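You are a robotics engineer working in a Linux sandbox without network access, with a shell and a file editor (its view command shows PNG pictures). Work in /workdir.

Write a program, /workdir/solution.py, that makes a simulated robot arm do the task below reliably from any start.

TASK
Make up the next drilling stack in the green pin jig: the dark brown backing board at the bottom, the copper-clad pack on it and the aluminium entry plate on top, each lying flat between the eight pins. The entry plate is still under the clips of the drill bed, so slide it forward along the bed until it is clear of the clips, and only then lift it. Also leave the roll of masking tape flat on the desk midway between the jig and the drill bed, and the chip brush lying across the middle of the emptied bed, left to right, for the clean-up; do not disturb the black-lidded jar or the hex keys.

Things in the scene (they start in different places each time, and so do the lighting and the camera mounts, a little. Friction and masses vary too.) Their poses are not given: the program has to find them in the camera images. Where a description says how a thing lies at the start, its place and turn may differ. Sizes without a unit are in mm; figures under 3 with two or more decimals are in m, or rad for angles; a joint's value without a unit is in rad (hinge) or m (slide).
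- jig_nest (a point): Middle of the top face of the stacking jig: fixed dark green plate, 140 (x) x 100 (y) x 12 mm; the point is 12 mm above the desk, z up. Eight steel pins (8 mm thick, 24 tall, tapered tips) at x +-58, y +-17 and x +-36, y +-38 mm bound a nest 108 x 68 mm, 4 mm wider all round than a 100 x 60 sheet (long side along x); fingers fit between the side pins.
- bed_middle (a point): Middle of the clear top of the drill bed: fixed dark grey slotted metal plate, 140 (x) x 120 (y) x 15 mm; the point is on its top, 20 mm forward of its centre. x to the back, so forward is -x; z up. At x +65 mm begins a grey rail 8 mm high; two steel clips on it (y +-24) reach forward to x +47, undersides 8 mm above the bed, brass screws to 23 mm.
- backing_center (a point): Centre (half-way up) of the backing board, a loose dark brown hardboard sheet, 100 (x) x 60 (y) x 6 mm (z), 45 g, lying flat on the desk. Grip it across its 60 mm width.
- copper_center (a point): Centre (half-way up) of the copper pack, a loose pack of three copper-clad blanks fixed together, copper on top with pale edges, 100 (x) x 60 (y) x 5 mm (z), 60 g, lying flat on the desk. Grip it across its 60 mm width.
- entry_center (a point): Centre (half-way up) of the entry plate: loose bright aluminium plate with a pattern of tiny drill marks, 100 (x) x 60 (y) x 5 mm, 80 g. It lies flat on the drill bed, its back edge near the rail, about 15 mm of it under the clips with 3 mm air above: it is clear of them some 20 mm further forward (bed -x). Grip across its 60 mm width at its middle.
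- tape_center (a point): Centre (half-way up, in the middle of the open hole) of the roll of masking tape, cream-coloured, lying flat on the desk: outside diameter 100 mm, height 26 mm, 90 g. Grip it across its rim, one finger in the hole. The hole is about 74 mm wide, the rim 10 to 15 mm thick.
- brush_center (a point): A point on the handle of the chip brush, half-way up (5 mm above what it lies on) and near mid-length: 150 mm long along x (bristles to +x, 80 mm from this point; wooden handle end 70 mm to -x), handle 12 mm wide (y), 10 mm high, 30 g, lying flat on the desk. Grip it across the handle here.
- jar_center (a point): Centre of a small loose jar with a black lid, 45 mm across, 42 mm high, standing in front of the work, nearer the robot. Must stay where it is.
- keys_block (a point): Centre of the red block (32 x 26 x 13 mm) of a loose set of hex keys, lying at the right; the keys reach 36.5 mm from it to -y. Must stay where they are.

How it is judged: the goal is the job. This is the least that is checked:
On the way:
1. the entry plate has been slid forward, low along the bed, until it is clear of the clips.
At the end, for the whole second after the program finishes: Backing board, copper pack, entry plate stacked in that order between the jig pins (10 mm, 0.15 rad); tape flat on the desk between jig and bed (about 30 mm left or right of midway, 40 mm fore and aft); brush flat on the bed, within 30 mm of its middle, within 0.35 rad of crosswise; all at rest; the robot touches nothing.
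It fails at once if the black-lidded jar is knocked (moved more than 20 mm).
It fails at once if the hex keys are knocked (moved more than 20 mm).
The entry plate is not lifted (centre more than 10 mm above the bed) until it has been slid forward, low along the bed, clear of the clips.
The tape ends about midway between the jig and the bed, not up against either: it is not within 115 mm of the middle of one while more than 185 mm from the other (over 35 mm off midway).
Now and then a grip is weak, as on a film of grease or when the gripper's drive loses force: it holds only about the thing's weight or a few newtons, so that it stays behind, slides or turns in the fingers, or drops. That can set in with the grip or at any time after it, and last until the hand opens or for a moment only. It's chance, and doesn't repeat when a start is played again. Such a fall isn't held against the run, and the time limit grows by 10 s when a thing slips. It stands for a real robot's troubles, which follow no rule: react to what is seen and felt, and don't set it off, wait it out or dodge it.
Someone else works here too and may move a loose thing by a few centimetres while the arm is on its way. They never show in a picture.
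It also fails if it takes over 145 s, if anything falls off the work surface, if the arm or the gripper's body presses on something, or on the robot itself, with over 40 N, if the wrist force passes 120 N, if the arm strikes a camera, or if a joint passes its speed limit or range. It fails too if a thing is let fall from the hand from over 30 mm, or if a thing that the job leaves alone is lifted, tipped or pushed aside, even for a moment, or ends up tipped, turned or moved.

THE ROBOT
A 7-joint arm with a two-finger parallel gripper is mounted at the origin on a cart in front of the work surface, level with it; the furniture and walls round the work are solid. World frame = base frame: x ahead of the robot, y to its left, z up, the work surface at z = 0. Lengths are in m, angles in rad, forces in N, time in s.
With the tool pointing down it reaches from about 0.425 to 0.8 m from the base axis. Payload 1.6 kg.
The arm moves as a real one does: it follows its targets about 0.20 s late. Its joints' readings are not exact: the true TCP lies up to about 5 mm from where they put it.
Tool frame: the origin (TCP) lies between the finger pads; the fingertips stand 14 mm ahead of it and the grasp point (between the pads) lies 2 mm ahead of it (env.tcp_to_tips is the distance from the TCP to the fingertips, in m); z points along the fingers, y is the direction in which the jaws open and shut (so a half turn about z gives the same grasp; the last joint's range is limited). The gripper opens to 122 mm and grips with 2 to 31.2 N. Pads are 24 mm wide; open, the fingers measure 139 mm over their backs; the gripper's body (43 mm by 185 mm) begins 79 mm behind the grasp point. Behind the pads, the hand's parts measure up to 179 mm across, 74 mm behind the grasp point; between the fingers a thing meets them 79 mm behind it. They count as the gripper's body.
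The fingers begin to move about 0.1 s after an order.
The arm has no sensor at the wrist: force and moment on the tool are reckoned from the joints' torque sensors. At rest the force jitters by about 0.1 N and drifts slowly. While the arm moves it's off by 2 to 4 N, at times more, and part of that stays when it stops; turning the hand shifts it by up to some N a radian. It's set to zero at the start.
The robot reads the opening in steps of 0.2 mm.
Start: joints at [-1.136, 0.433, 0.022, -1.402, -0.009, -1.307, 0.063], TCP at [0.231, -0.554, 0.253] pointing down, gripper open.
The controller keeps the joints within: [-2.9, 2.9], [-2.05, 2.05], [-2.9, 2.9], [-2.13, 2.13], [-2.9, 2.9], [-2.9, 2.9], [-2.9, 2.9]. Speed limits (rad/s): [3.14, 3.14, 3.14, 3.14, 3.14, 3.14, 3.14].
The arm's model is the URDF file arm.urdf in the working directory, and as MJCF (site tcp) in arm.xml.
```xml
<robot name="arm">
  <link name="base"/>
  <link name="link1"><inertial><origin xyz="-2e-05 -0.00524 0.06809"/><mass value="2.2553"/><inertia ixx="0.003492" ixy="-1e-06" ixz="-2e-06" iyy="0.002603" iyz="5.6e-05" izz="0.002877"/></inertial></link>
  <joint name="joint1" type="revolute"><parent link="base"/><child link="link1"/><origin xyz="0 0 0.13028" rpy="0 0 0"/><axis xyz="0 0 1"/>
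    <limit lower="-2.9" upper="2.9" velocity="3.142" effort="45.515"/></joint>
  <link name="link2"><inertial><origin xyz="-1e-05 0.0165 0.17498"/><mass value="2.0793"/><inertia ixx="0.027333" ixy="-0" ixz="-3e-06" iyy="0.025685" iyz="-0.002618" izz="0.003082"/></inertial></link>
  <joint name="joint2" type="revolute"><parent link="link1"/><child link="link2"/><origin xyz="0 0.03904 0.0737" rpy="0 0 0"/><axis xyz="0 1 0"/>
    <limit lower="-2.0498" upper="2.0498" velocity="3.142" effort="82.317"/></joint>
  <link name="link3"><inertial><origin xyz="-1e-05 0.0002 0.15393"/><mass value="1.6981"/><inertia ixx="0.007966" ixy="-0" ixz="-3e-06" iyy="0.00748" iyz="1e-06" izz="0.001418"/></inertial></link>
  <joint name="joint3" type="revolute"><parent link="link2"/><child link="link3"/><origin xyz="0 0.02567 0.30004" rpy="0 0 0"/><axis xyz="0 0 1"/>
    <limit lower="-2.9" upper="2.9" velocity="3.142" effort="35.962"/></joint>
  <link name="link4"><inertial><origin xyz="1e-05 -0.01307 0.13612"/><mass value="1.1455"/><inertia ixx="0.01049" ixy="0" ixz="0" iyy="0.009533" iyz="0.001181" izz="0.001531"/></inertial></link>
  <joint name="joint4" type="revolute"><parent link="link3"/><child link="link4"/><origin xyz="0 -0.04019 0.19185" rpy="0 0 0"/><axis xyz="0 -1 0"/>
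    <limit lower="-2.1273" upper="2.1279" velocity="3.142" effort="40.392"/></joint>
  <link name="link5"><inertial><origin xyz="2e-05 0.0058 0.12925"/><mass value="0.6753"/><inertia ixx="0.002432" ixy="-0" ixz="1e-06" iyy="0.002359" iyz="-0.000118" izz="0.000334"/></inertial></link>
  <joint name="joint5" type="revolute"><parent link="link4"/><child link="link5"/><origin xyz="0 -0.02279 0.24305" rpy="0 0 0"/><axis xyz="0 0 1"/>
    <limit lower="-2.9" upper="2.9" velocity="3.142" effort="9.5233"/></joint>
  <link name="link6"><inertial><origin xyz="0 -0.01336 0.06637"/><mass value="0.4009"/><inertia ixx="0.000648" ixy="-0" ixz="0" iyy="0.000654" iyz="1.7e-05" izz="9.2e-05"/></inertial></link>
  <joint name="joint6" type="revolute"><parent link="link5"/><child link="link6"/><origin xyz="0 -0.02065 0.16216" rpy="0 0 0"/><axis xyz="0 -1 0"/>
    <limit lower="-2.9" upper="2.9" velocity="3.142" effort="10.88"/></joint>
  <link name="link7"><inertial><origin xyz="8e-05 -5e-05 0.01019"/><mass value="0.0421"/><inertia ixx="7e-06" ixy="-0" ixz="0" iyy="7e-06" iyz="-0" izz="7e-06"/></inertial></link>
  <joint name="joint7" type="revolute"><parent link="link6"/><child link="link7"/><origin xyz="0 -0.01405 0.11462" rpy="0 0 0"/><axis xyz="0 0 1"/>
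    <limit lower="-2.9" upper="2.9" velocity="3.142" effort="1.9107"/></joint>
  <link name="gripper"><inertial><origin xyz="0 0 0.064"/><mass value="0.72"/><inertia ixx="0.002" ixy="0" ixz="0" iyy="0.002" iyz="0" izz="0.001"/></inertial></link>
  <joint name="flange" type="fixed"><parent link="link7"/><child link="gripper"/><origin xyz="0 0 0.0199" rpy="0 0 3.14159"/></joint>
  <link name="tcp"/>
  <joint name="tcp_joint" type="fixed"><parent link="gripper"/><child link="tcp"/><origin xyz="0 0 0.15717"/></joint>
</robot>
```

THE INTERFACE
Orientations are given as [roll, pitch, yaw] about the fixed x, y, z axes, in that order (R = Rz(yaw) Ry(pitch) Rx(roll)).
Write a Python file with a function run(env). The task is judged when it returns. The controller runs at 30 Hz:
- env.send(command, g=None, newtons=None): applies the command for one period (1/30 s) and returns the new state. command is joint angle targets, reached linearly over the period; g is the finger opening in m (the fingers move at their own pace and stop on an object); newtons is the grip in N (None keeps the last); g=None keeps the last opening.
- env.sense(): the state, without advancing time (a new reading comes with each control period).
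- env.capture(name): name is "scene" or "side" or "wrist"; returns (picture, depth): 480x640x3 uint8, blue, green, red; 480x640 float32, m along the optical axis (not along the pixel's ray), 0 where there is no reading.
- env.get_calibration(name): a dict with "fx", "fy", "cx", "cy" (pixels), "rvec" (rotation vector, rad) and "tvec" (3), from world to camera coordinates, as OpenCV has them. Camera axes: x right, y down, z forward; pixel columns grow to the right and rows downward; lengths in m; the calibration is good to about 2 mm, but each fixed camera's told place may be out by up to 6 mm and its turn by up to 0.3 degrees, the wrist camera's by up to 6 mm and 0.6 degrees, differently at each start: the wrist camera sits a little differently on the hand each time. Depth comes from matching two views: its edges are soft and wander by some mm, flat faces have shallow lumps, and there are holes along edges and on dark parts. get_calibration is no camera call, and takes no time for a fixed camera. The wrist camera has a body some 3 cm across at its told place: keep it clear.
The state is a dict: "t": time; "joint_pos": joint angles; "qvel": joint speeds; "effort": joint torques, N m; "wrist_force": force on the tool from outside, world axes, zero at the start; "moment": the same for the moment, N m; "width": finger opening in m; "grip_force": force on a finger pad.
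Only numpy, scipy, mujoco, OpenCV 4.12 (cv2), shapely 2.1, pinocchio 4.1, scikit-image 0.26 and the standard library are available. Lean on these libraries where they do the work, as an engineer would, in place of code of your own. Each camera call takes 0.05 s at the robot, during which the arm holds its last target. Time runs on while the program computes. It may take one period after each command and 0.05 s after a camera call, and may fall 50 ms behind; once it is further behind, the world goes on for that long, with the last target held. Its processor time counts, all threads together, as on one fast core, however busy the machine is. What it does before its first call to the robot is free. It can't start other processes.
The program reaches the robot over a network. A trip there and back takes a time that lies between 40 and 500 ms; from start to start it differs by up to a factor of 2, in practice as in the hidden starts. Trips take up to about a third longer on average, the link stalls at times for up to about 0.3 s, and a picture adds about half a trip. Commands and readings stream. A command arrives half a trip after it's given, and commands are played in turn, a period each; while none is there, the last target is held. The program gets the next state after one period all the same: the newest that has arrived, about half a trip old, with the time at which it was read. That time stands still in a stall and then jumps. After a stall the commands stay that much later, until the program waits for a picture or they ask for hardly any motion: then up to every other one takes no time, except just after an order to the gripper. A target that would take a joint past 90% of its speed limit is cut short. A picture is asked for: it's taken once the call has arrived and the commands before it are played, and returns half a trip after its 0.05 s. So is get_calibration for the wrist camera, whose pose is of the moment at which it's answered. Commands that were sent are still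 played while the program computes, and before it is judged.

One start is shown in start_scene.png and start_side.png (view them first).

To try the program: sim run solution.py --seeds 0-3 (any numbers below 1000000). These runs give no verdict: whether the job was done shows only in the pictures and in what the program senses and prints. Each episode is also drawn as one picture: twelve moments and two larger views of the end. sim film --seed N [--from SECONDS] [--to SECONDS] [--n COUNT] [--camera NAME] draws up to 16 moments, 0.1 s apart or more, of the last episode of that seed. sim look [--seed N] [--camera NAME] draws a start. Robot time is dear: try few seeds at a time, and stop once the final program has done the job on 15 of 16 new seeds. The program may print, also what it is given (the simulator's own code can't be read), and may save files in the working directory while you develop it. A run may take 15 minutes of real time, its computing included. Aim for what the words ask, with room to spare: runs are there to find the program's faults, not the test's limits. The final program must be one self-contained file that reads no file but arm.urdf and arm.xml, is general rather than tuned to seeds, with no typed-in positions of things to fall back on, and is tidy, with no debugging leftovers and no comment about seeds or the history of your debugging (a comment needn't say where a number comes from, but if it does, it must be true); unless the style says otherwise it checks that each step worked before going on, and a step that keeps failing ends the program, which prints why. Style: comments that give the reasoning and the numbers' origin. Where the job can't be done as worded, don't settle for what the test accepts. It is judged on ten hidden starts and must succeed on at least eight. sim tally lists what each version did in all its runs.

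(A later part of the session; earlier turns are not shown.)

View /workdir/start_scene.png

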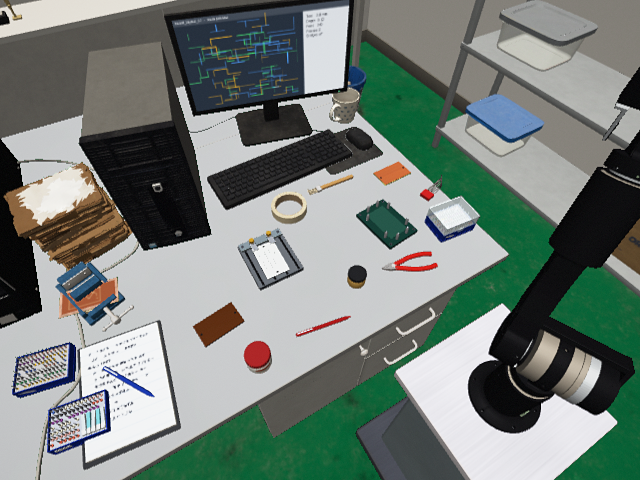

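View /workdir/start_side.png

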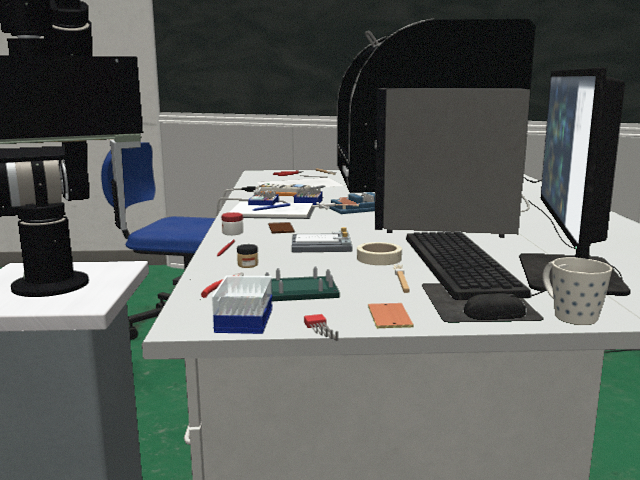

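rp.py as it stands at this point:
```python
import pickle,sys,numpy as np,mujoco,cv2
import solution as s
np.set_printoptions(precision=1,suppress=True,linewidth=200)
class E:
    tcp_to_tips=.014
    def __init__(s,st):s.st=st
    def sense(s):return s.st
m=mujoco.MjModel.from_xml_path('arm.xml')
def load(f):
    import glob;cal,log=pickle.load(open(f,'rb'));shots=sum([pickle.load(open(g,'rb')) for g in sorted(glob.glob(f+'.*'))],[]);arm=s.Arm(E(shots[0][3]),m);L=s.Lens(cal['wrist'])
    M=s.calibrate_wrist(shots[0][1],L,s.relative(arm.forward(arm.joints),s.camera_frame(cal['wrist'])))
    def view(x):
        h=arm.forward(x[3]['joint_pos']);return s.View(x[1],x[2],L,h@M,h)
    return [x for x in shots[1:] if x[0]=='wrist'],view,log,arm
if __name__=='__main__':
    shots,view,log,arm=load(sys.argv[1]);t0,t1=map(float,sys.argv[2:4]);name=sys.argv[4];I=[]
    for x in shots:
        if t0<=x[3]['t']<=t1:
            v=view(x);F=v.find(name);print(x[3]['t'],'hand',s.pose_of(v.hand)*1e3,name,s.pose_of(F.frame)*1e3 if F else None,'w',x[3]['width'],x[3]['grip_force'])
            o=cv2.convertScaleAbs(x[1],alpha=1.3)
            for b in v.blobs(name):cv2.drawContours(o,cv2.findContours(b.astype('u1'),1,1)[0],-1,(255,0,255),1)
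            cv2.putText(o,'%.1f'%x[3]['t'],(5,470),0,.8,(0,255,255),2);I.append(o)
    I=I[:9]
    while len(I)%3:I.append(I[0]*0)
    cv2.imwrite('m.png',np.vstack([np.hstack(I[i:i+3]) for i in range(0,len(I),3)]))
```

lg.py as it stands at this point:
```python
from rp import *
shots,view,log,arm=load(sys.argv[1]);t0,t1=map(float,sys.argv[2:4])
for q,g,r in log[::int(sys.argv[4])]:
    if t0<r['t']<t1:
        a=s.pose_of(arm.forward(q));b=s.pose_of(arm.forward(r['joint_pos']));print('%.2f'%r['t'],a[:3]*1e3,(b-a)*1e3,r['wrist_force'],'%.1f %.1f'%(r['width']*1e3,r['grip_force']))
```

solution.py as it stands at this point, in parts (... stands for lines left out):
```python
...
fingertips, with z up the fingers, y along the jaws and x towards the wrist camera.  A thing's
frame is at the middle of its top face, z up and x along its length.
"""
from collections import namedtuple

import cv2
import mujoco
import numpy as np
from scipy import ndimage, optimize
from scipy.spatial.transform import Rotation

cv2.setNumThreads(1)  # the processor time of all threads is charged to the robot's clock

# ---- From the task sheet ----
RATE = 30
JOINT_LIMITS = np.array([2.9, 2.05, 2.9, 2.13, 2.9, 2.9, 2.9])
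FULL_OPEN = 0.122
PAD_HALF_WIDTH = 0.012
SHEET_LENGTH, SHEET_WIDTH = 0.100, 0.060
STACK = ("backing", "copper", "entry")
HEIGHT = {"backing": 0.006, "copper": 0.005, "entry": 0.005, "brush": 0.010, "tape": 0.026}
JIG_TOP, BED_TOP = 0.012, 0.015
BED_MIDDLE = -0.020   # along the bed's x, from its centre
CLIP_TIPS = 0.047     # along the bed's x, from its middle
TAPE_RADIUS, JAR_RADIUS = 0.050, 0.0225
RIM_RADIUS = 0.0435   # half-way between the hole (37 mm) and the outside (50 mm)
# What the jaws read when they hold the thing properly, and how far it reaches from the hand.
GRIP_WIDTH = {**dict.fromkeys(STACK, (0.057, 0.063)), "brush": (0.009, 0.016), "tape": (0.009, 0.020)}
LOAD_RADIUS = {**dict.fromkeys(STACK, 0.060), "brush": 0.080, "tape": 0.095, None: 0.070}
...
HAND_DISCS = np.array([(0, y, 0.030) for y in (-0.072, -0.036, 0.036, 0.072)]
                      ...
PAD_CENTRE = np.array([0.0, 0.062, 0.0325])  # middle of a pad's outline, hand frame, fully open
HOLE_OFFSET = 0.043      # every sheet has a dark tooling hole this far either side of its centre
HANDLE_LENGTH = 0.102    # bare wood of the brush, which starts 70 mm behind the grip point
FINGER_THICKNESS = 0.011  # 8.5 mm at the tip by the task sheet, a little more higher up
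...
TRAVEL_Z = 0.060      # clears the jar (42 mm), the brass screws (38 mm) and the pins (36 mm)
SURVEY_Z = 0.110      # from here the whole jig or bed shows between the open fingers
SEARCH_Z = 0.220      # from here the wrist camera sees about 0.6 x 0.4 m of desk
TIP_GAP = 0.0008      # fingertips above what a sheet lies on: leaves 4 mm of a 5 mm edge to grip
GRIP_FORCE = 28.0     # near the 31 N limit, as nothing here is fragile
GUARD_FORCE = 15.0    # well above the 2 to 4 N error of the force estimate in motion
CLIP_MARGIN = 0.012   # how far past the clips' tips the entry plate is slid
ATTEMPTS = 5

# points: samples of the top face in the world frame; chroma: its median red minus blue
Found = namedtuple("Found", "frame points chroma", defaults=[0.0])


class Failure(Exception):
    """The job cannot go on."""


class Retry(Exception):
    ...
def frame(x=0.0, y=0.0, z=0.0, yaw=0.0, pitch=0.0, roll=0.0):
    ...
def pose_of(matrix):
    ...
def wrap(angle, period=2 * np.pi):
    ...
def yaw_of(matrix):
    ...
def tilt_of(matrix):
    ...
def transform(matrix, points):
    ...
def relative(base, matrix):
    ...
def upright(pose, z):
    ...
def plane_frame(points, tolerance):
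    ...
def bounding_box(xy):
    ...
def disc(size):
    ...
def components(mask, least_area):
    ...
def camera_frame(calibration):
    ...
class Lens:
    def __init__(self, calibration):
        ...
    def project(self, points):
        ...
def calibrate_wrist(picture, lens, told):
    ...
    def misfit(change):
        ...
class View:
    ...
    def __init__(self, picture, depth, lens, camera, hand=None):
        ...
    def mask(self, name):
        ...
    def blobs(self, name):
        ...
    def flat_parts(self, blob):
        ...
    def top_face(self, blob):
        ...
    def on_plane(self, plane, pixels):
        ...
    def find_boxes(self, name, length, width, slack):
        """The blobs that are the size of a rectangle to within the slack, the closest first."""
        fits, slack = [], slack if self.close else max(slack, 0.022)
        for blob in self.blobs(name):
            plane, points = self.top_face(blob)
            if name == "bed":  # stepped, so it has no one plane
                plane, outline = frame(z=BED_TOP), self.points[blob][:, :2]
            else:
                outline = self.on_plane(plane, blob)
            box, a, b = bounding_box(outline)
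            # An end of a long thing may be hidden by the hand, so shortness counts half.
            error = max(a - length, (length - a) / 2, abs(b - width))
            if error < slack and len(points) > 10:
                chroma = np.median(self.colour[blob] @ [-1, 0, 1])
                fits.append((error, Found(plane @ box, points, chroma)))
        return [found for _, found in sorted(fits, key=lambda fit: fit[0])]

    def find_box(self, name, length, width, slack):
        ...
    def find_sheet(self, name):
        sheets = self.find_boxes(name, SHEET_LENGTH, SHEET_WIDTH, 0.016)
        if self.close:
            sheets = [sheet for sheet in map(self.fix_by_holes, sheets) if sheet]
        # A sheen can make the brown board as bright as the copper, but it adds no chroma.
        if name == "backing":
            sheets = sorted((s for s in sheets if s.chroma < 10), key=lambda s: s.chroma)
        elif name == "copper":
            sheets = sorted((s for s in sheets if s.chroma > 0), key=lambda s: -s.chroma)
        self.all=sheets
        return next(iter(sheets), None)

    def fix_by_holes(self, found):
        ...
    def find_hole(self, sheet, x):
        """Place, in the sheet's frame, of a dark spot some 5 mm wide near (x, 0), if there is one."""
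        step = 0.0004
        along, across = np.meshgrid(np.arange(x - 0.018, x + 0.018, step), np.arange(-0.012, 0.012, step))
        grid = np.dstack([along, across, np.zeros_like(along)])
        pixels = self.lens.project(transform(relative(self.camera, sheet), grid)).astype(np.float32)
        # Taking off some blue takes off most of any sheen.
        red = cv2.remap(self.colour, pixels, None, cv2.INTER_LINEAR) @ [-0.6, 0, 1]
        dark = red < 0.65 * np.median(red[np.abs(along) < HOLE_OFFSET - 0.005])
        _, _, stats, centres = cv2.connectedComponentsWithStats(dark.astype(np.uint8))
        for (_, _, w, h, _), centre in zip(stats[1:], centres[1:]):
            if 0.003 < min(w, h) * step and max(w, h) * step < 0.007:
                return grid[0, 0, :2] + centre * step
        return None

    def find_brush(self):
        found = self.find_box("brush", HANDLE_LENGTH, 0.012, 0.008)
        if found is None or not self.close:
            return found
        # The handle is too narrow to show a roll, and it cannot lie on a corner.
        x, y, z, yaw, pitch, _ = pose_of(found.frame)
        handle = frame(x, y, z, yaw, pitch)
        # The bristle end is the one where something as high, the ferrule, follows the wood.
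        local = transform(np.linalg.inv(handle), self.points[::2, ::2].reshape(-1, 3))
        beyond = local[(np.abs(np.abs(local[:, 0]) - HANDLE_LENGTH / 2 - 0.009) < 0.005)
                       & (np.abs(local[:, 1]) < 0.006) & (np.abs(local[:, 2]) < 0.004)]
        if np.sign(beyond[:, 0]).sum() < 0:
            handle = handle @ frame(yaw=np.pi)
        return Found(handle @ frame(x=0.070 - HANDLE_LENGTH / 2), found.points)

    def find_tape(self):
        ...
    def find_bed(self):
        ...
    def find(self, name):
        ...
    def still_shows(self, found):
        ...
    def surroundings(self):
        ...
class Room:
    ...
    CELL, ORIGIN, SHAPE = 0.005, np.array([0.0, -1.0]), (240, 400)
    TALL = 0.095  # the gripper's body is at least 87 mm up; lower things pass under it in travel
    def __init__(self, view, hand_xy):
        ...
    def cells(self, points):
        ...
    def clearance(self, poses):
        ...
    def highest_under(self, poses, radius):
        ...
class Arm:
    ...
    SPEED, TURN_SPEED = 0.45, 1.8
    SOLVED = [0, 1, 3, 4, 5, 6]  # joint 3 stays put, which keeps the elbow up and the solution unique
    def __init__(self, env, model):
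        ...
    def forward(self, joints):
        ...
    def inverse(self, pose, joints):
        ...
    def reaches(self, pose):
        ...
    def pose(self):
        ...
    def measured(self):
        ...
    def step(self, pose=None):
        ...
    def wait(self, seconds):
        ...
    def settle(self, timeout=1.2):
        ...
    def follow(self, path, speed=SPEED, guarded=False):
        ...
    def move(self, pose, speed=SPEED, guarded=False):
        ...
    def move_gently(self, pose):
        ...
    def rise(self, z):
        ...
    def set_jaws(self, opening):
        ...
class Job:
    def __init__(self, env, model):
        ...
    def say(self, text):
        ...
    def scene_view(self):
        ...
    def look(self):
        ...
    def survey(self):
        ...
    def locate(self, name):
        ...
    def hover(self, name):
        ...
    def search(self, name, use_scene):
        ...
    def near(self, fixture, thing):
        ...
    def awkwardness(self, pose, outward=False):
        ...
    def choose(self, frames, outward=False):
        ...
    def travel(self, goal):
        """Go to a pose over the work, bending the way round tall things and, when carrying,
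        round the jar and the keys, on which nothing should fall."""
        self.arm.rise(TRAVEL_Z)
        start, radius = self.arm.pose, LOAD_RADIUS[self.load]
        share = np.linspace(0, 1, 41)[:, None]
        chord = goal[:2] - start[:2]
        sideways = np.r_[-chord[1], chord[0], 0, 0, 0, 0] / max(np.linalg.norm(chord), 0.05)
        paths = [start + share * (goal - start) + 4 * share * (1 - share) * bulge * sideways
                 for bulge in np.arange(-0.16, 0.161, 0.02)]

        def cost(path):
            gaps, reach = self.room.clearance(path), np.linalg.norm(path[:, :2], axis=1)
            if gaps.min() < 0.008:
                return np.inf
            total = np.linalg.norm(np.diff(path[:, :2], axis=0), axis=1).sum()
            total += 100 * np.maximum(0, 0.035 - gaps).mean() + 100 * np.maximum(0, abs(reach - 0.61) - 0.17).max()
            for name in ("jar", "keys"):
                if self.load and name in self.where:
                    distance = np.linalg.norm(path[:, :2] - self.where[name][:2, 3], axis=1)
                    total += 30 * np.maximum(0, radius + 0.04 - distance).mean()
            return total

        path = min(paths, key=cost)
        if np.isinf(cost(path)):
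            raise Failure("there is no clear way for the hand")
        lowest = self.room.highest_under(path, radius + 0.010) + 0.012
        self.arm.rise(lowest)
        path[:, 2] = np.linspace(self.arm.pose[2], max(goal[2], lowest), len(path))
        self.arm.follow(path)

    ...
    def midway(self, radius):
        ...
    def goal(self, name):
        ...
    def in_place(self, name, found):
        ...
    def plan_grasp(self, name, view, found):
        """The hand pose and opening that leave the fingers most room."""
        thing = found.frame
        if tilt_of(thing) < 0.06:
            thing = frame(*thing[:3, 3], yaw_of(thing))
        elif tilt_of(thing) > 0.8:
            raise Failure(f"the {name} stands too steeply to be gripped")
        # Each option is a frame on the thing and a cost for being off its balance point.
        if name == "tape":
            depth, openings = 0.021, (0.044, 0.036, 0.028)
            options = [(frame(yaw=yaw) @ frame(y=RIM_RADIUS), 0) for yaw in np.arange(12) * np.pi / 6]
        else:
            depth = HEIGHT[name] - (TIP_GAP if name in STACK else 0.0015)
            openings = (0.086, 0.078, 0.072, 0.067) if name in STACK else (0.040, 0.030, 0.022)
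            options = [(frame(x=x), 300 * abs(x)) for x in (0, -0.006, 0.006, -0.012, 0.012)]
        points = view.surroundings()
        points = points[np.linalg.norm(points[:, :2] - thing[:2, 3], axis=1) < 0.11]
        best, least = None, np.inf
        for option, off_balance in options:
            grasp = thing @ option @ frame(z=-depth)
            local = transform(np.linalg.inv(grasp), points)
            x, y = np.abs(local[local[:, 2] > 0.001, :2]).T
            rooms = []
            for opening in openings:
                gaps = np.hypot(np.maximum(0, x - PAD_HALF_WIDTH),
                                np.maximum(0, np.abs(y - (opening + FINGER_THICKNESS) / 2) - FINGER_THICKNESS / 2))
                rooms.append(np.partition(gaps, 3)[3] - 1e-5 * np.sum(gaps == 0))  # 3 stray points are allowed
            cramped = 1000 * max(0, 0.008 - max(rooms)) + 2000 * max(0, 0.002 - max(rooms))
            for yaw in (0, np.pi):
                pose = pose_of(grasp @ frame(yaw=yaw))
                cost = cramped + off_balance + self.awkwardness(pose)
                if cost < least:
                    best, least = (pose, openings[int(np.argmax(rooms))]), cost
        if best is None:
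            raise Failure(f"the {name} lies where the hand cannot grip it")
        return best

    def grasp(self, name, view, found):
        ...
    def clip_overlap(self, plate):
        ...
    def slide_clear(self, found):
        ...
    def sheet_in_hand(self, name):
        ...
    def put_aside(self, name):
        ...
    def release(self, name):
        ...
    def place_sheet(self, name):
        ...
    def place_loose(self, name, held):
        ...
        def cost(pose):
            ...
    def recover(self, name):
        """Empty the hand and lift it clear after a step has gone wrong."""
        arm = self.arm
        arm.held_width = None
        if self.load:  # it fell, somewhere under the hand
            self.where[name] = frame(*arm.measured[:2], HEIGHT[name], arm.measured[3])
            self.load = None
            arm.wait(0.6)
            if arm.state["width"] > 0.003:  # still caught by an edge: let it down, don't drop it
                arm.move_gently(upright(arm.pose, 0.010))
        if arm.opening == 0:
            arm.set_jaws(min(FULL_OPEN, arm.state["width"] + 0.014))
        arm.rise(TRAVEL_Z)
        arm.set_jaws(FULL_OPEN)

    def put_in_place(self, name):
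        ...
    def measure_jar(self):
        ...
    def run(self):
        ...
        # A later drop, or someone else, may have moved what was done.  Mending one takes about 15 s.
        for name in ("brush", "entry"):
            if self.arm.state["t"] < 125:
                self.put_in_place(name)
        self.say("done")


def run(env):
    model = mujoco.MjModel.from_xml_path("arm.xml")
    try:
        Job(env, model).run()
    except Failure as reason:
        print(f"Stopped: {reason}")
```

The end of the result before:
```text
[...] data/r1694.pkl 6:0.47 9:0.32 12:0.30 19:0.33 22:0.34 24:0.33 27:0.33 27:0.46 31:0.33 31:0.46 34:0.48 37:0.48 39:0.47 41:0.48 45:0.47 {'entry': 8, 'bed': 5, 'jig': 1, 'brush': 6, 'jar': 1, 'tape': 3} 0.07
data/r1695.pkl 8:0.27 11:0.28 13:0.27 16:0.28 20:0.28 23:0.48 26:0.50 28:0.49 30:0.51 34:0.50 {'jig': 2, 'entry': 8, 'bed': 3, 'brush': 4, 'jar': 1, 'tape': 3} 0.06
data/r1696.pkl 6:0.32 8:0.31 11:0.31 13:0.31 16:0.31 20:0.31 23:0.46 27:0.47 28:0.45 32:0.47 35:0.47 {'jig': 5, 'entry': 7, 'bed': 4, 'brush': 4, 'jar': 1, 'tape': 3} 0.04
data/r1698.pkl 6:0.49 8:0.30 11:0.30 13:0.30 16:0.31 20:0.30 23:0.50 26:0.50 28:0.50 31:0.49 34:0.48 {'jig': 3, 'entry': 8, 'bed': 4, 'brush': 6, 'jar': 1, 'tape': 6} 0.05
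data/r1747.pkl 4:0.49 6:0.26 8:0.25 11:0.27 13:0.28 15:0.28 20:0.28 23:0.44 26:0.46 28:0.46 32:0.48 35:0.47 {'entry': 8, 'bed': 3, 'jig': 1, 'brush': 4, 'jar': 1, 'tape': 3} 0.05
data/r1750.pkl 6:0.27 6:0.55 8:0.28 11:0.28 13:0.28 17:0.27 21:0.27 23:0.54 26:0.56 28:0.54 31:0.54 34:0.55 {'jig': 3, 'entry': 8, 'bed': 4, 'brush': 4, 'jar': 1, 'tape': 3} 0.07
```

```bash
cd /workdir; python - <<'E'
s=open('solution.py').read()
def rep(a,b):
    global s
    assert s.count(a)==1,(s.count(a),a)
    s=s.replace(a,b)
a=s.index("        # A sheen can make the brown");b=s.index("        return next(iter(sheets), None)")
s=s[:a]+'''        # A sheen can make the brown board as bright as the copper, but it adds no chroma.  That
        # measures 0.25-0.34 against 0.44-0.56 close up, and 0.21-0.43 against 0.66-0.82 from afar.
        # The limits overlap on purpose: when both sheets show, their order decides.
        if name == "backing":
            sheets = sorted((s for s in sheets if s.chroma < (0.42 if self.close else 0.60)), key=lambda s: s.chroma)
        elif name == "copper":
            sheets = sorted((s for s in sheets if s.chroma > (0.37 if self.close else 0.48)), key=lambda s: -s.chroma)
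'''+s[b:]
rep('''            for name in ("jar", "keys"):
                if self.load and name in self.where:
                    distance = np.linalg.norm(path[:, :2] - self.where[name][:2, 3], axis=1)
                    total += 30 * np.maximum(0, radius + 0.04 - distance).mean()
''','''            for name, (size, weight) in KEEP_OFF.items():
                if self.load not in (None, name) and name in self.where:
                    distance = np.linalg.norm(path[:, :2] - self.where[name][:2, 3], axis=1)
                    total += weight * np.maximum(0, radius + size - distance).mean()
''')
rep('''        round the jar and the keys, on which nothing should fall."""''','''        round whatever the load should not fall on."""''')
rep('''ATTEMPTS = 5
''','''ATTEMPTS = 5
# Radius and weight of what a load is steered round: a drop would knock the jar or the keys, and
# would leave the load awkwardly perched on the others.
KEEP_OFF = {"jar": (0.04, 30), "keys": (0.04, 30), "jig": (0.06, 6), "bed": (0.06, 3), "tape": (0.05, 3)}
''')
rep('''        if self.load:  # it fell, somewhere under the hand
            self.where[name] = frame(*arm.measured[:2], HEIGHT[name], arm.measured[3])
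''','''        if self.load:  # it fell somewhere under the hand, perhaps onto something as high as the jar
            self.where[name] = frame(*arm.measured[:2], 0.045, arm.measured[3])
''')
open('solution.py','w').write(s)
E
cat > mkinj.py <<'E'
import sys
s=open('dev.py').read()
s=s.replace("def run(env):\n    r=Rec(env)",'''import numpy as np
PLAN=%s
def run(env):
    r=Rec(env);J={};init=ns['Job'].survey;send=r.send;st={'n':0}
    def sv(self):J['j']=self;init(self)
    ns['Job'].survey=sv
    def snd(q,g=None,n=None):
        j=J.get('j')
        if j and j.load in PLAN and st['n']==0:
            ref,d=PLAN[j.load];p=j.arm.measured
            if p[2]>.05 and np.linalg.norm(p[:2]-j.where[ref][:2,3])<d:
                del PLAN[j.load];st['n']=6;st['g']=j.arm.state['width']+.012;print('INJECT',j.load,j.arm.state['t'])
        if st['n']>0:st['n']-=1;g=st['g']
        return send(q,g,n)
    r.send=snd'''%sys.argv[1])
open('inj.py','w').write(s)
E
rm data/r15*; python mkinj.py "{'backing':('jig',.09),'entry':('jig',.12)}"; sim run inj.py --seeds 11-13
```

```text
seed 11: ran (81.05 s, 0.2 s of it while the program computed)
  peaks (forces smoothed over 0.04 s; joint_speed as a share of its limit): {'wrist_N': 4.64, 'joint_speed': 0.6}
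  printed:
    INJECT backing 13.2333
     13.8 s  backing: it slipped out of the fingers; looking again
     16.9 s  backing: in place, off by [2.4 2.  0.3] mm
     30.7 s  copper: in place, off by [-0.1  0.6  0.3] mm
     38.1 s  entry: slid 12 mm clear of the clips
    INJECT entry 40.3167
     40.9 s  entry: it slipped out of the fingers; looking again
     43.8 s  entry: in place, off by [-3.1 -1.7  0.3] mm
     58.1 s  brush: in place, off by [-0.3  0.5  0.2] mm
     73.5 s  tape: in place, off by [-1.8 -2.2  0.3] mm
     76.4 s  brush: in place, off by [0.9 0.2 0.2] mm
     79.6 s  entry: in place, off by [-2.8 -2.3  0.3] mm
     79.6 s  done
    data/r1895.pkl
seed 12: ran (92.63 s, 0.14 s of it while the program computed)
  peaks (forces smoothed over 0.04 s; joint_speed as a share of its limit): {'wrist_N': 3.64, 'joint_speed': 0.46}
  printed:
     11.7 s  backing: it slipped out of the fingers; looking again
    INJECT backing 21.4583
     22.0 s  backing: it slipped out of the fingers; looking again
     29.4 s  backing: it slipped out of the fingers; looking again
     46.0 s  backing: in place, off by [ 0.1 -0.4  0.3] mm
     59.7 s  copper: in place, off by [-0.  -0.3  0.3] mm
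     61.9 s  searching for the entry
     66.0 s  searching for the entry
     70.2 s  searching for the entry
     78.4 s  searching for the entry
     86.3 s  searching for the entry
    Stopped: the entry cannot be seen clearly
    data/r1896.pkl
seed 13: ran (70.02 s, 0.17 s of it while the program computed)
  peaks (forces smoothed over 0.04 s; joint_speed as a share of its limit): {'wrist_N': 3.37, 'joint_speed': 0.45}; upsets: ['backing_board was moved 32 mm at 4.2 s']
  printed:
    INJECT backing 16.5083
     17.0 s  backing: it slipped out of the fingers; looking again
     20.2 s  searching for the backing
     31.1 s  searching for the backing
     42.0 s  searching for the backing
     52.2 s  searching for the backing
     62.5 s  searching for the backing
    Stopped: the backing cannot be seen clearly
    data/r1897.pkl
seed 11 drawn, picture: /workdir/pics/film_29_11.png
seed 12 drawn, picture: /workdir/pics/film_29_12.png
seed 13 drawn, picture: /workdir/pics/film_29_13.png
3 run
```

```bash
cd /workdir; python rp.py data/r1897.pkl 17 36 backing; cp m.png m2.png; python rp.py data/r1896.pkl 23 66 entry >/dev/null;  python rp.py data/r1896.pkl 60 67 entry; cp m.png m3.png; python rp.py data/r1896.pkl 22 40 backing
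```

View /workdir/m2.png

View /workdir/m3.png

View /workdir/m.png

```text
20.175 hand [ 513.5  253.1  100.2 -126.1    6.8    6.3] backing None w 0.121923 0.0
22.4167 hand [ 513.6  253.1  219.6 -126.4    6.6    6.8] backing None w 0.121923 0.0
31.1167 hand [508.2 259.8  77.5 -84.8   6.5   6.9] backing None w 0.121923 0.0
33.425 hand [508.  260.2 219.3 -84.2   6.6   6.4] backing None w 0.121923 0.0
61.8917 hand [493.2 -41.8  76.2 -81.1  -2.9  -2.1] entry None w 0.121923 0.0
64.325 hand [493.2 -42.  219.9 -81.4  -1.3  -2.6] entry [ 512.2  -50.3   20.4 -103.5   -0.4   -2.3] w 0.121923 0.0
66.0167 hand [ 504.4  -49.3   75.5 -103.    -2.    -1.8] entry None w 0.121923 0.0
25.4083 hand [485.2 285.9 100.8 -78.1  -1.   -2.7] backing [482.1 290.7  31.4 -50.8 269.9   0.5] w 0.121923 0.0
28.4833 hand [480.8 290.8  26.1 -51.3 269.2  -1.4] backing [482.1 291.   31.4 -49.1 268.7   1.8] w 0.086013 0.0
33.325 hand [471.5 290.  100.3 -54.8   0.3  -3.8] backing [482.7 285.8  31.2 -71.7 264.    3.8] w 0.121923 0.0
36.575 hand [487.1 285.7  24.4 -71.9 263.3   1.9] backing [482.8 286.   31.2 -72.8 264.4   2.4] w 0.086013 0.0
39.4333 hand [495.9 286.2  60.3 -68.6  -0.5  -3. ] backing [489.9 286.6  65.9 -69.8  -0.1  -2.6] w 0.059508000000000005 27.99878418445587
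```

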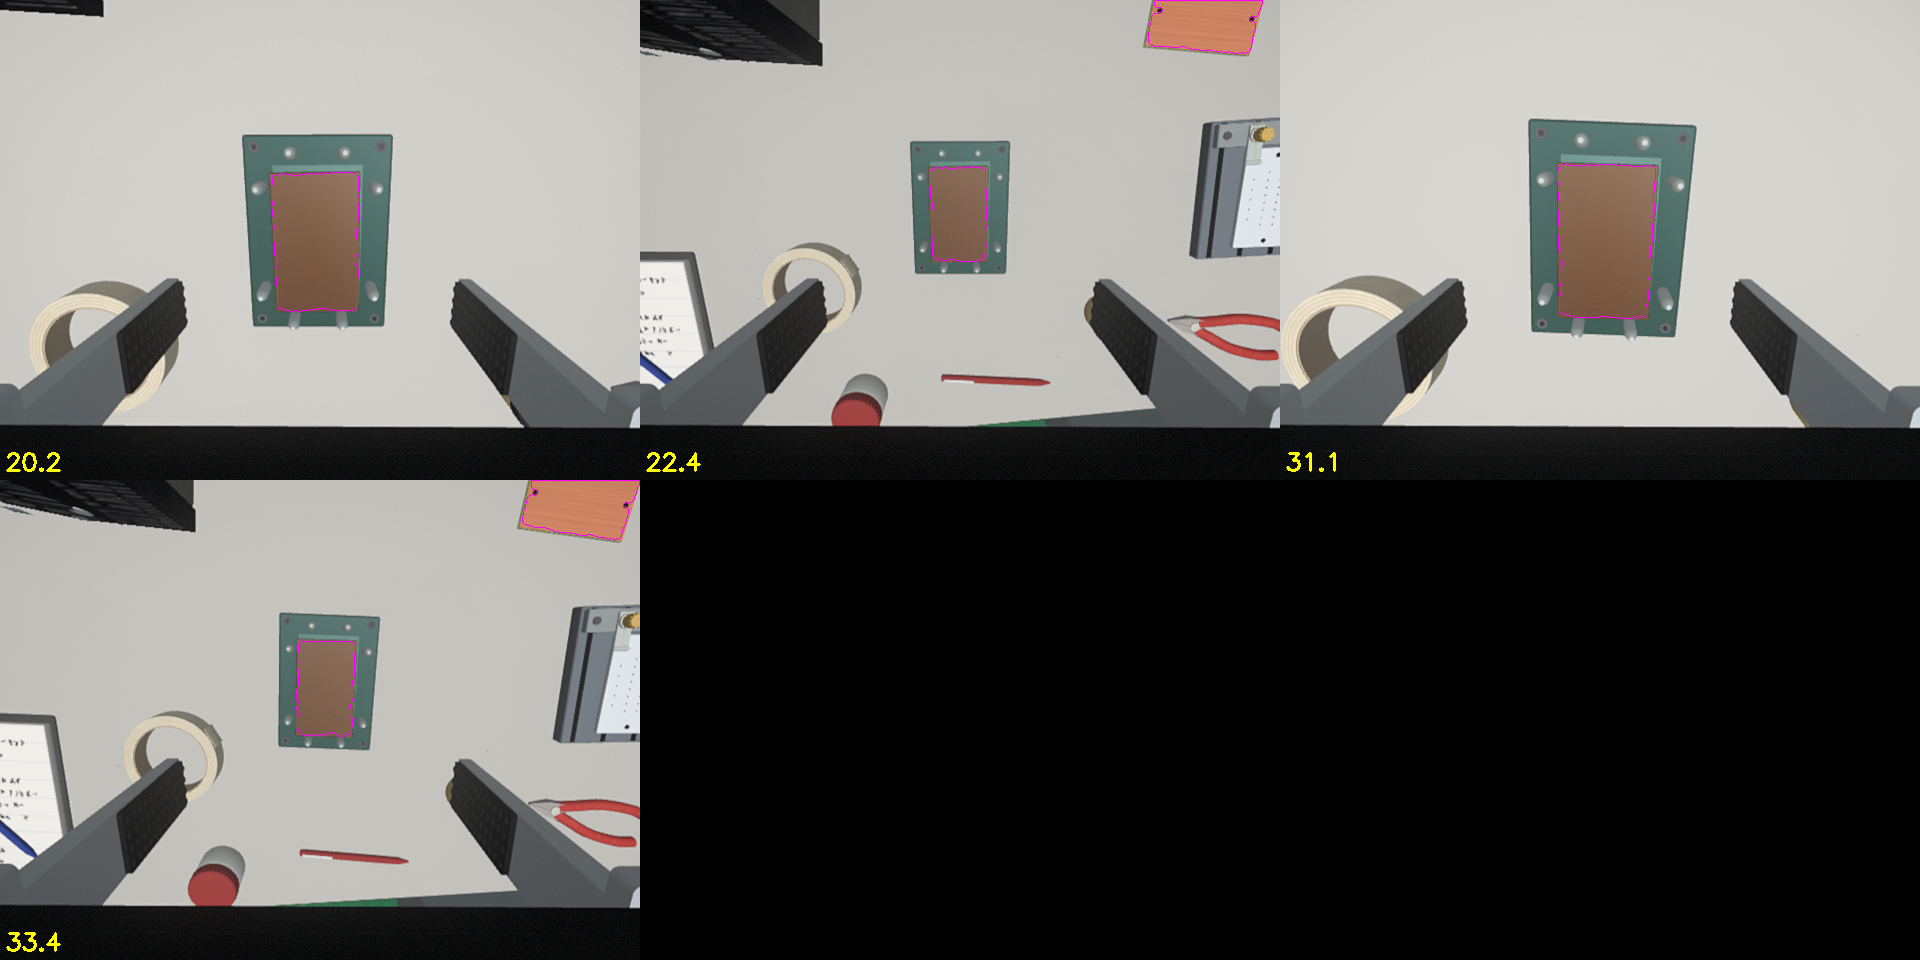

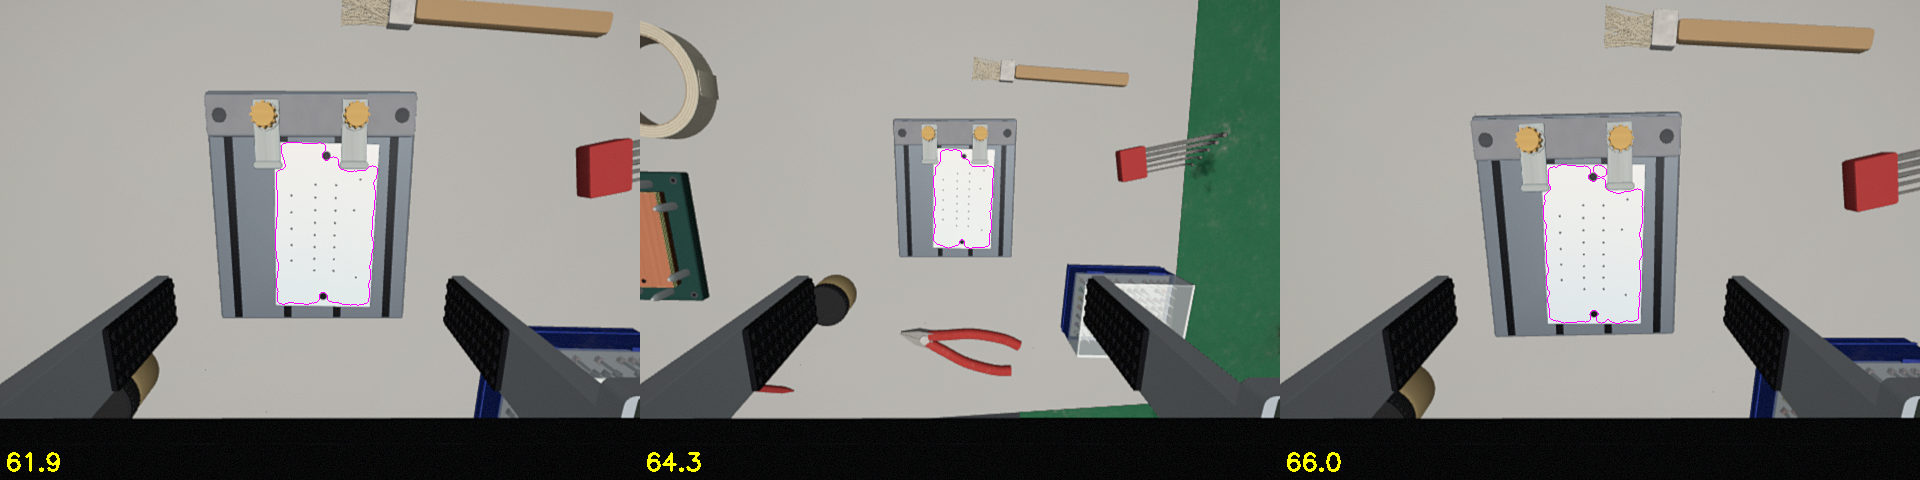

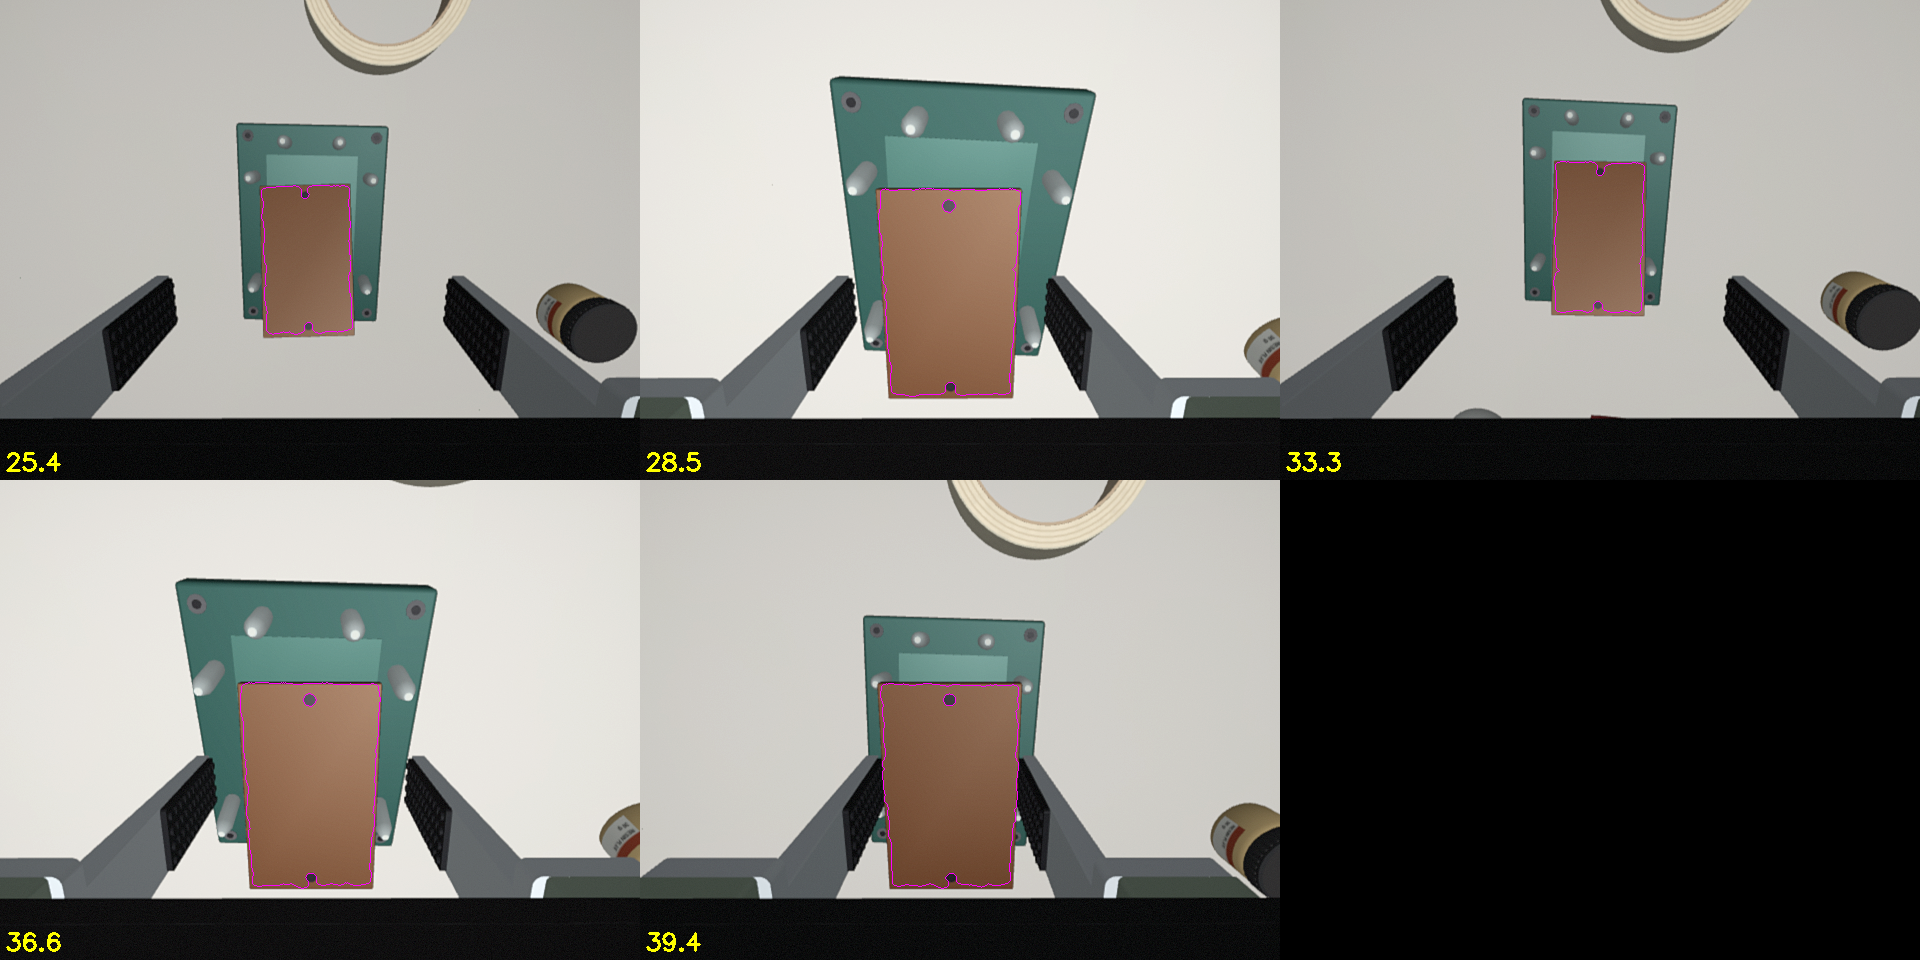

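```bash
cd /workdir; cat > d1.py <<'E'
from rp import *
shots,view,log,arm=load('data/r1896.pkl')
for x in shots:
    if 60<x[3]['t']<67:
        v=view(x)
        for F in v.find_boxes('entry',.1,.06,.016):print(s.pose_of(F.frame)*1e3,[None if h is None else h*1e3 for h in(v.find_hole(F.frame,a) for a in(-.043,.043))])
E
python d1.py; python lg.py data/r1896.pkl 28.4 29.7 2
```

```text
[513.3 -50.5  20.3 -97.9  -0.5  -0.3] [array([-43.6,   0.2]), array([37.3, -9.7])]
[ 511.6  -50.4   20.4 -101.5   -0.4   -2.3] [array([-42.6,   0.2]), array([43.6,  0.1])]
[512.7 -50.4  20.3 -99.7  -1.2   0.7] [array([-43.2,   0.2]), array([37.9, -9.5])]
28.52 [480.7 290.8  28.2] [ 0.   0.1  0.1  0.1 -0.1  0.2] [-0.5 -0.7  1.9] 86.0 0.0
28.59 [480.7 290.8  28.2] [ 0.   0.   0.  -0.  -0.1  0.1] [-0.3 -1.1  2.2] 86.0 0.0
28.66 [480.7 290.8  28.2] [ 0.1 -0.2  0.  -0.3 -0.2 -0.2] [ 0.1 -0.8  2.1] 85.7 0.0
28.73 [480.7 290.8  28.2] [ 0.1 -0.3  0.  -0.4 -0.2 -0.3] [ 0.  -1.   1.9] 78.1 0.0
28.78 [480.7 290.8  28.2] [ 0.1 -0.2  0.  -0.4 -0.2 -0.3] [ 0.1 -0.9  1.8] 67.9 0.0
28.86 [480.7 290.8  28.2] [ 0.2 -0.2  0.  -0.7 -0.3 -0.3] [ 0.1 -0.6  1.6] 59.5 28.0
28.92 [480.7 290.8  28.2] [ 0.2 -0.2  0.  -0.8 -0.3 -0.3] [ 0.1 -0.5  1.7] 59.5 28.0
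28.99 [480.7 290.8  28.2] [ 0.2 -0.2  0.  -0.8 -0.3 -0.3] [-0.1 -0.6  1.5] 59.5 28.0
29.06 [480.9 290.8  29. ] [-0.1 -0.2 -0.8 -0.7 -0.3 -0.4] [ 0.1 -0.6  1.8] 59.9 11.8
29.12 [482.1 290.7  33.2] [-1.2 -0.1 -4.9 -0.6 -0.2 -0.3] [ 0.  -0.3  1.6] 60.0 2.2
29.18 [484.1 290.6  40.8] [ -3.3  -0.  -12.5  -0.6  -0.2  -0.3] [ 0.1 -0.3  1.6] 60.0 1.8
29.26 [486.6 290.4  49.7] [ -5.9   0.  -21.4  -0.8   0.4  -0.7] [1.1 0.3 1.6] 60.0 1.9
29.32 [488.7 290.3  57.3] [ -8.7  -0.6 -28.5  -8.7   3.3  -5.1] [0.6 0.6 0.1] 60.0 2.4
29.38 [489.9 290.3  61.4] [-10.5  -2.4 -30.4  -4.8  10.2 -10.8] [-1.8  0.7 -0.2] 60.0 1.6
29.45 [490.1 290.3  62.2] [-10.4  -0.5 -26.2  -4.5  14.6  -7.9] [-3.4 -0.1 -3.1] 49.8 0.0
29.52 [490.1 290.3  62.2] [ -7.6   0.7 -18.3   1.3  10.3  -7.1] [-1.  -0.6 -0.2] 23.6 0.0
29.58 [490.1 290.3  62.2] [ -5.3   2.5 -11.1   3.6   6.8  -2.8] [-1.  -0.6 -0.9] 6.0 0.0
29.65 [490.1 290.3  62.2] [-4.   3.  -6.4  5.6  4.4 -1.5] [-1.6 -0.4 -0.8] 1.5 0.0
```

```bash
cd /workdir; python - <<'E'
s=open('solution.py').read()
def rep(a,b):
    global s
    assert s.count(a)==1,(s.count(a),a)
    s=s.replace(a,b)
rep('''            sheets = [sheet for sheet in map(self.fix_by_holes, sheets) if sheet]
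''','''            # The outline alone has to do for a sheet that has fallen on its face.
            sheets = [sheet for sheet in map(self.fix_by_holes, sheets) if sheet] + sheets
''')
rep('''        for (_, _, w, h, _), centre in zip(stats[1:], centres[1:]):
            if 0.003 < min(w, h) * step and max(w, h) * step < 0.007:
                return grid[0, 0, :2] + centre * step
        return None
''','''        spots = [grid[0, 0, :2] + centre * step for (_, _, w, h, area), centre in zip(stats[1:], centres[1:])
                 if 0.003 < min(w, h) * step and max(w, h) * step < 0.007 and area > 0.6 * w * h]
        # The outline's long edges always show, so a true hole is close to its centre line.
        return min((spot for spot in spots if abs(spot[1]) < 0.004), key=lambda spot: abs(spot[1]), default=None)
''')
rep('''            if error < slack and len(points) > 10:
''','''            cut_off = blob[0].any() or blob[:, 0].any() or blob[:, -1].any()
            if error < slack and len(points) > 10 and not cut_off:
''')
rep('''            depth, openings = 0.021, (0.044, 0.036, 0.028)
''','''            depth, width, openings = 0.021, 0.016, (0.044, 0.036, 0.028)
''')
rep('''            openings = (0.086, 0.078, 0.072, 0.067) if name in STACK else (0.040, 0.030, 0.022)
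''','''            width = SHEET_WIDTH if name in STACK else BRUSH_WIDTH
            openings = width + np.array([0.026, 0.018, 0.012, 0.007])
''')
a=s.index("            x, y = np.abs(local[local[:, 2] > 0.001");b=s.index("            cramped =")
s=s[:a]+'''            # What stands above the fingertips beside the thing, its own smeared edge aside.
            x, y = np.abs(local[(local[:, 2] > 0.001) & (np.abs(local[:, 1]) > width / 2 + 0.003), :2]).T
            rooms = []
            for opening in openings:
                gaps = np.hypot(np.maximum(0, x - PAD_HALF_WIDTH), np.maximum(0, y - opening / 2 - FINGER_THICKNESS))
                nearest = np.sort(np.r_[gaps, np.ones(4)])[3]  # three stray points are allowed
                rooms.append(min(nearest - 1e-5 * np.sum(gaps == 0), (opening - width) / 2))
'''+s[b:]
rep("SHEET_LENGTH, SHEET_WIDTH = 0.100, 0.060\n","SHEET_LENGTH, SHEET_WIDTH, BRUSH_WIDTH = 0.100, 0.060, 0.012\n")
rep('HANDLE_LENGTH, 0.012, 0.008)','HANDLE_LENGTH, BRUSH_WIDTH, 0.008)')
open('solution.py','w').write(s)
E
cat > d2.py <<'E'
from rp import *
shots,view,log,arm=load('data/r1896.pkl')
for x in shots:
    if 60<x[3]['t']<80:print(s.pose_of(view(x).find('entry').frame)*1e3)
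shots,view,log,arm=load('data/r1897.pkl')
for x in shots:
    if 20<x[3]['t']<35:print(s.pose_of(view(x).find('backing').frame)*1e3)
E
python d2.py; python mkinj.py "{'copper':('jig',.15),'brush':('bed',.10),'tape':('bed',.24)}"; sim run inj.py --seeds 12-15
```

```text
[ 512.7  -50.3   20.3 -101.7   -0.5   -0.3]
[ 512.2  -50.3   20.4 -103.5   -0.4   -2.3]
[ 512.5  -50.3   20.3 -101.7   -1.2    0.7]
[ 512.1  -50.2   20.4 -101.7   -2.3    1.2]
[ 512.6  -50.2   20.3 -102.3   -0.3    0.1]
[ 512.7  -50.1   20.3 -102.1   -0.9   -0.8]
[ 518.   255.4   18.2 -107.8   -2.     1.5]
[ 517.7  255.3   18.3 -103.4   -1.9    1.6]
[ 518.4  255.7   18.2 -100.2   -0.9    1.3]
[517.7 255.8  18.3 -96.2  -1.1   3.6]
seed 12: ran (101.55 s, 0.13 s of it while the program computed)
  peaks (forces smoothed over 0.04 s; joint_speed as a share of its limit): {'wrist_N': 5.93, 'joint_speed': 0.58}
  printed:
     19.2 s  backing: in place, off by [ 0.1 -0.1  0.3] mm
    INJECT copper 28.3917
     29.0 s  copper: it slipped out of the fingers; looking again
     43.8 s  copper: in place, off by [ 0.1 -0.3  0.3] mm
     51.6 s  entry: slid 10 mm clear of the clips
     58.0 s  entry: in place, off by [ 0.  -0.1  0.3] mm
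    INJECT brush 66.2
     66.7 s  brush: it slipped out of the fingers; looking again
     69.8 s  brush: in place, off by [-5.9 10.3  0.1] mm
    INJECT tape 79.9667
     80.5 s  tape: it slipped out of the fingers; looking again
     95.0 s  tape: in place, off by [-2.6  0.6  0.3] mm
     97.4 s  brush: in place, off by [-5.  10.2  0.3] mm
    100.1 s  entry: in place, off by [-0.  -0.   0.3] mm
    100.1 s  done
    data/r2064.pkl
seed 13: ran (58.68 s, 0.2 s of it while the program computed)
  peaks (forces smoothed over 0.04 s; joint_speed as a share of its limit): {'wrist_N': 26.44, 'joint_speed': 0.63}; upsets: ['backing_board was moved 32 mm at 4.2 s']
  printed:
     22.0 s  backing: in place, off by [-0.2  0.1  0.2] mm
    INJECT copper 31.6333
     32.2 s  copper: it slipped out of the fingers; looking again
     39.8 s  copper: the fingers met something on the way down; looking again
     44.8 s  copper: the fingers met something on the way down; looking again
     49.6 s  copper: the fingers met something on the way down; looking again
     55.0 s  copper: the fingers met something on the way down; looking again
    Stopped: the copper is not in place after 5 tries
    data/r2068.pkl
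seed 14: ran (156.26 s, 0.24 s of it while the program computed)
  peaks (forces smoothed over 0.04 s; joint_speed as a share of its limit): {'wrist_N': 30.26, 'joint_speed': 0.57}
  printed:
     18.2 s  backing: in place, off by [-0.2 -0.   0.2] mm
    INJECT copper 26.3333
     26.9 s  copper: it slipped out of the fingers; looking again
     41.9 s  copper: in place, off by [-0.2 -0.3  0.2] mm
     48.7 s  entry: slid 13 mm clear of the clips
     54.9 s  entry: in place, off by [-0.3  0.   0.2] mm
    INJECT brush 63.5
     64.0 s  brush: it slipped out of the fingers; looking again
     67.2 s  brush: in place, off by [ 7.2 -6.   0. ] mm
    INJECT tape 76.875
     77.4 s  tape: it slipped out of the fingers; looking again
    101.8 s  tape: in place, off by [5.4 4.7 0.1] mm
    110.1 s  brush: it slipped out of the fingers; looking again
    Stopped: the brush is not in place after 5 tries
    data/r2067.pkl
seed 15: ran (124.12 s, 0.23 s of it while the program computed)
  peaks (forces smoothed over 0.04 s; joint_speed as a share of its limit): {'wrist_N': 4.43, 'joint_speed': 0.6}
  printed:
     19.9 s  backing: in place, off by [ 0.2 -0.3  0.2] mm
    INJECT copper 29.1
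     29.6 s  copper: it slipped out of the fingers; looking again
     45.1 s  copper: in place, off by [ 0.2 -0.   0.2] mm
     52.7 s  entry: slid 7 mm clear of the clips
     60.3 s  entry: in place, off by [ 0.2 -0.2  0.1] mm
    INJECT brush 68.575
     69.1 s  brush: it slipped out of the fingers; looking again
     81.5 s  brush: in place, off by [0.1 0.  0.1] mm
    INJECT tape 91.825
     92.4 s  tape: it slipped out of the fingers; looking again
    101.7 s  tape: it slipped out of the fingers; looking again
    117.6 s  tape: in place, off by [-2.   0.7  0.1] mm
    120.2 s  brush: in place, off by [-0.2  0.2  0. ] mm
    122.7 s  entry: in place, off by [ 0.  -0.1  0.1] mm
    122.7 s  done
    data/r2066.pkl
seed 12 drawn, picture: /workdir/pics/film_33_12.png
seed 13 drawn, picture: /workdir/pics/film_33_13.png
seed 14 drawn, picture: /workdir/pics/film_33_14.png
seed 15 drawn, picture: /workdir/pics/film_33_15.png
4 run
```

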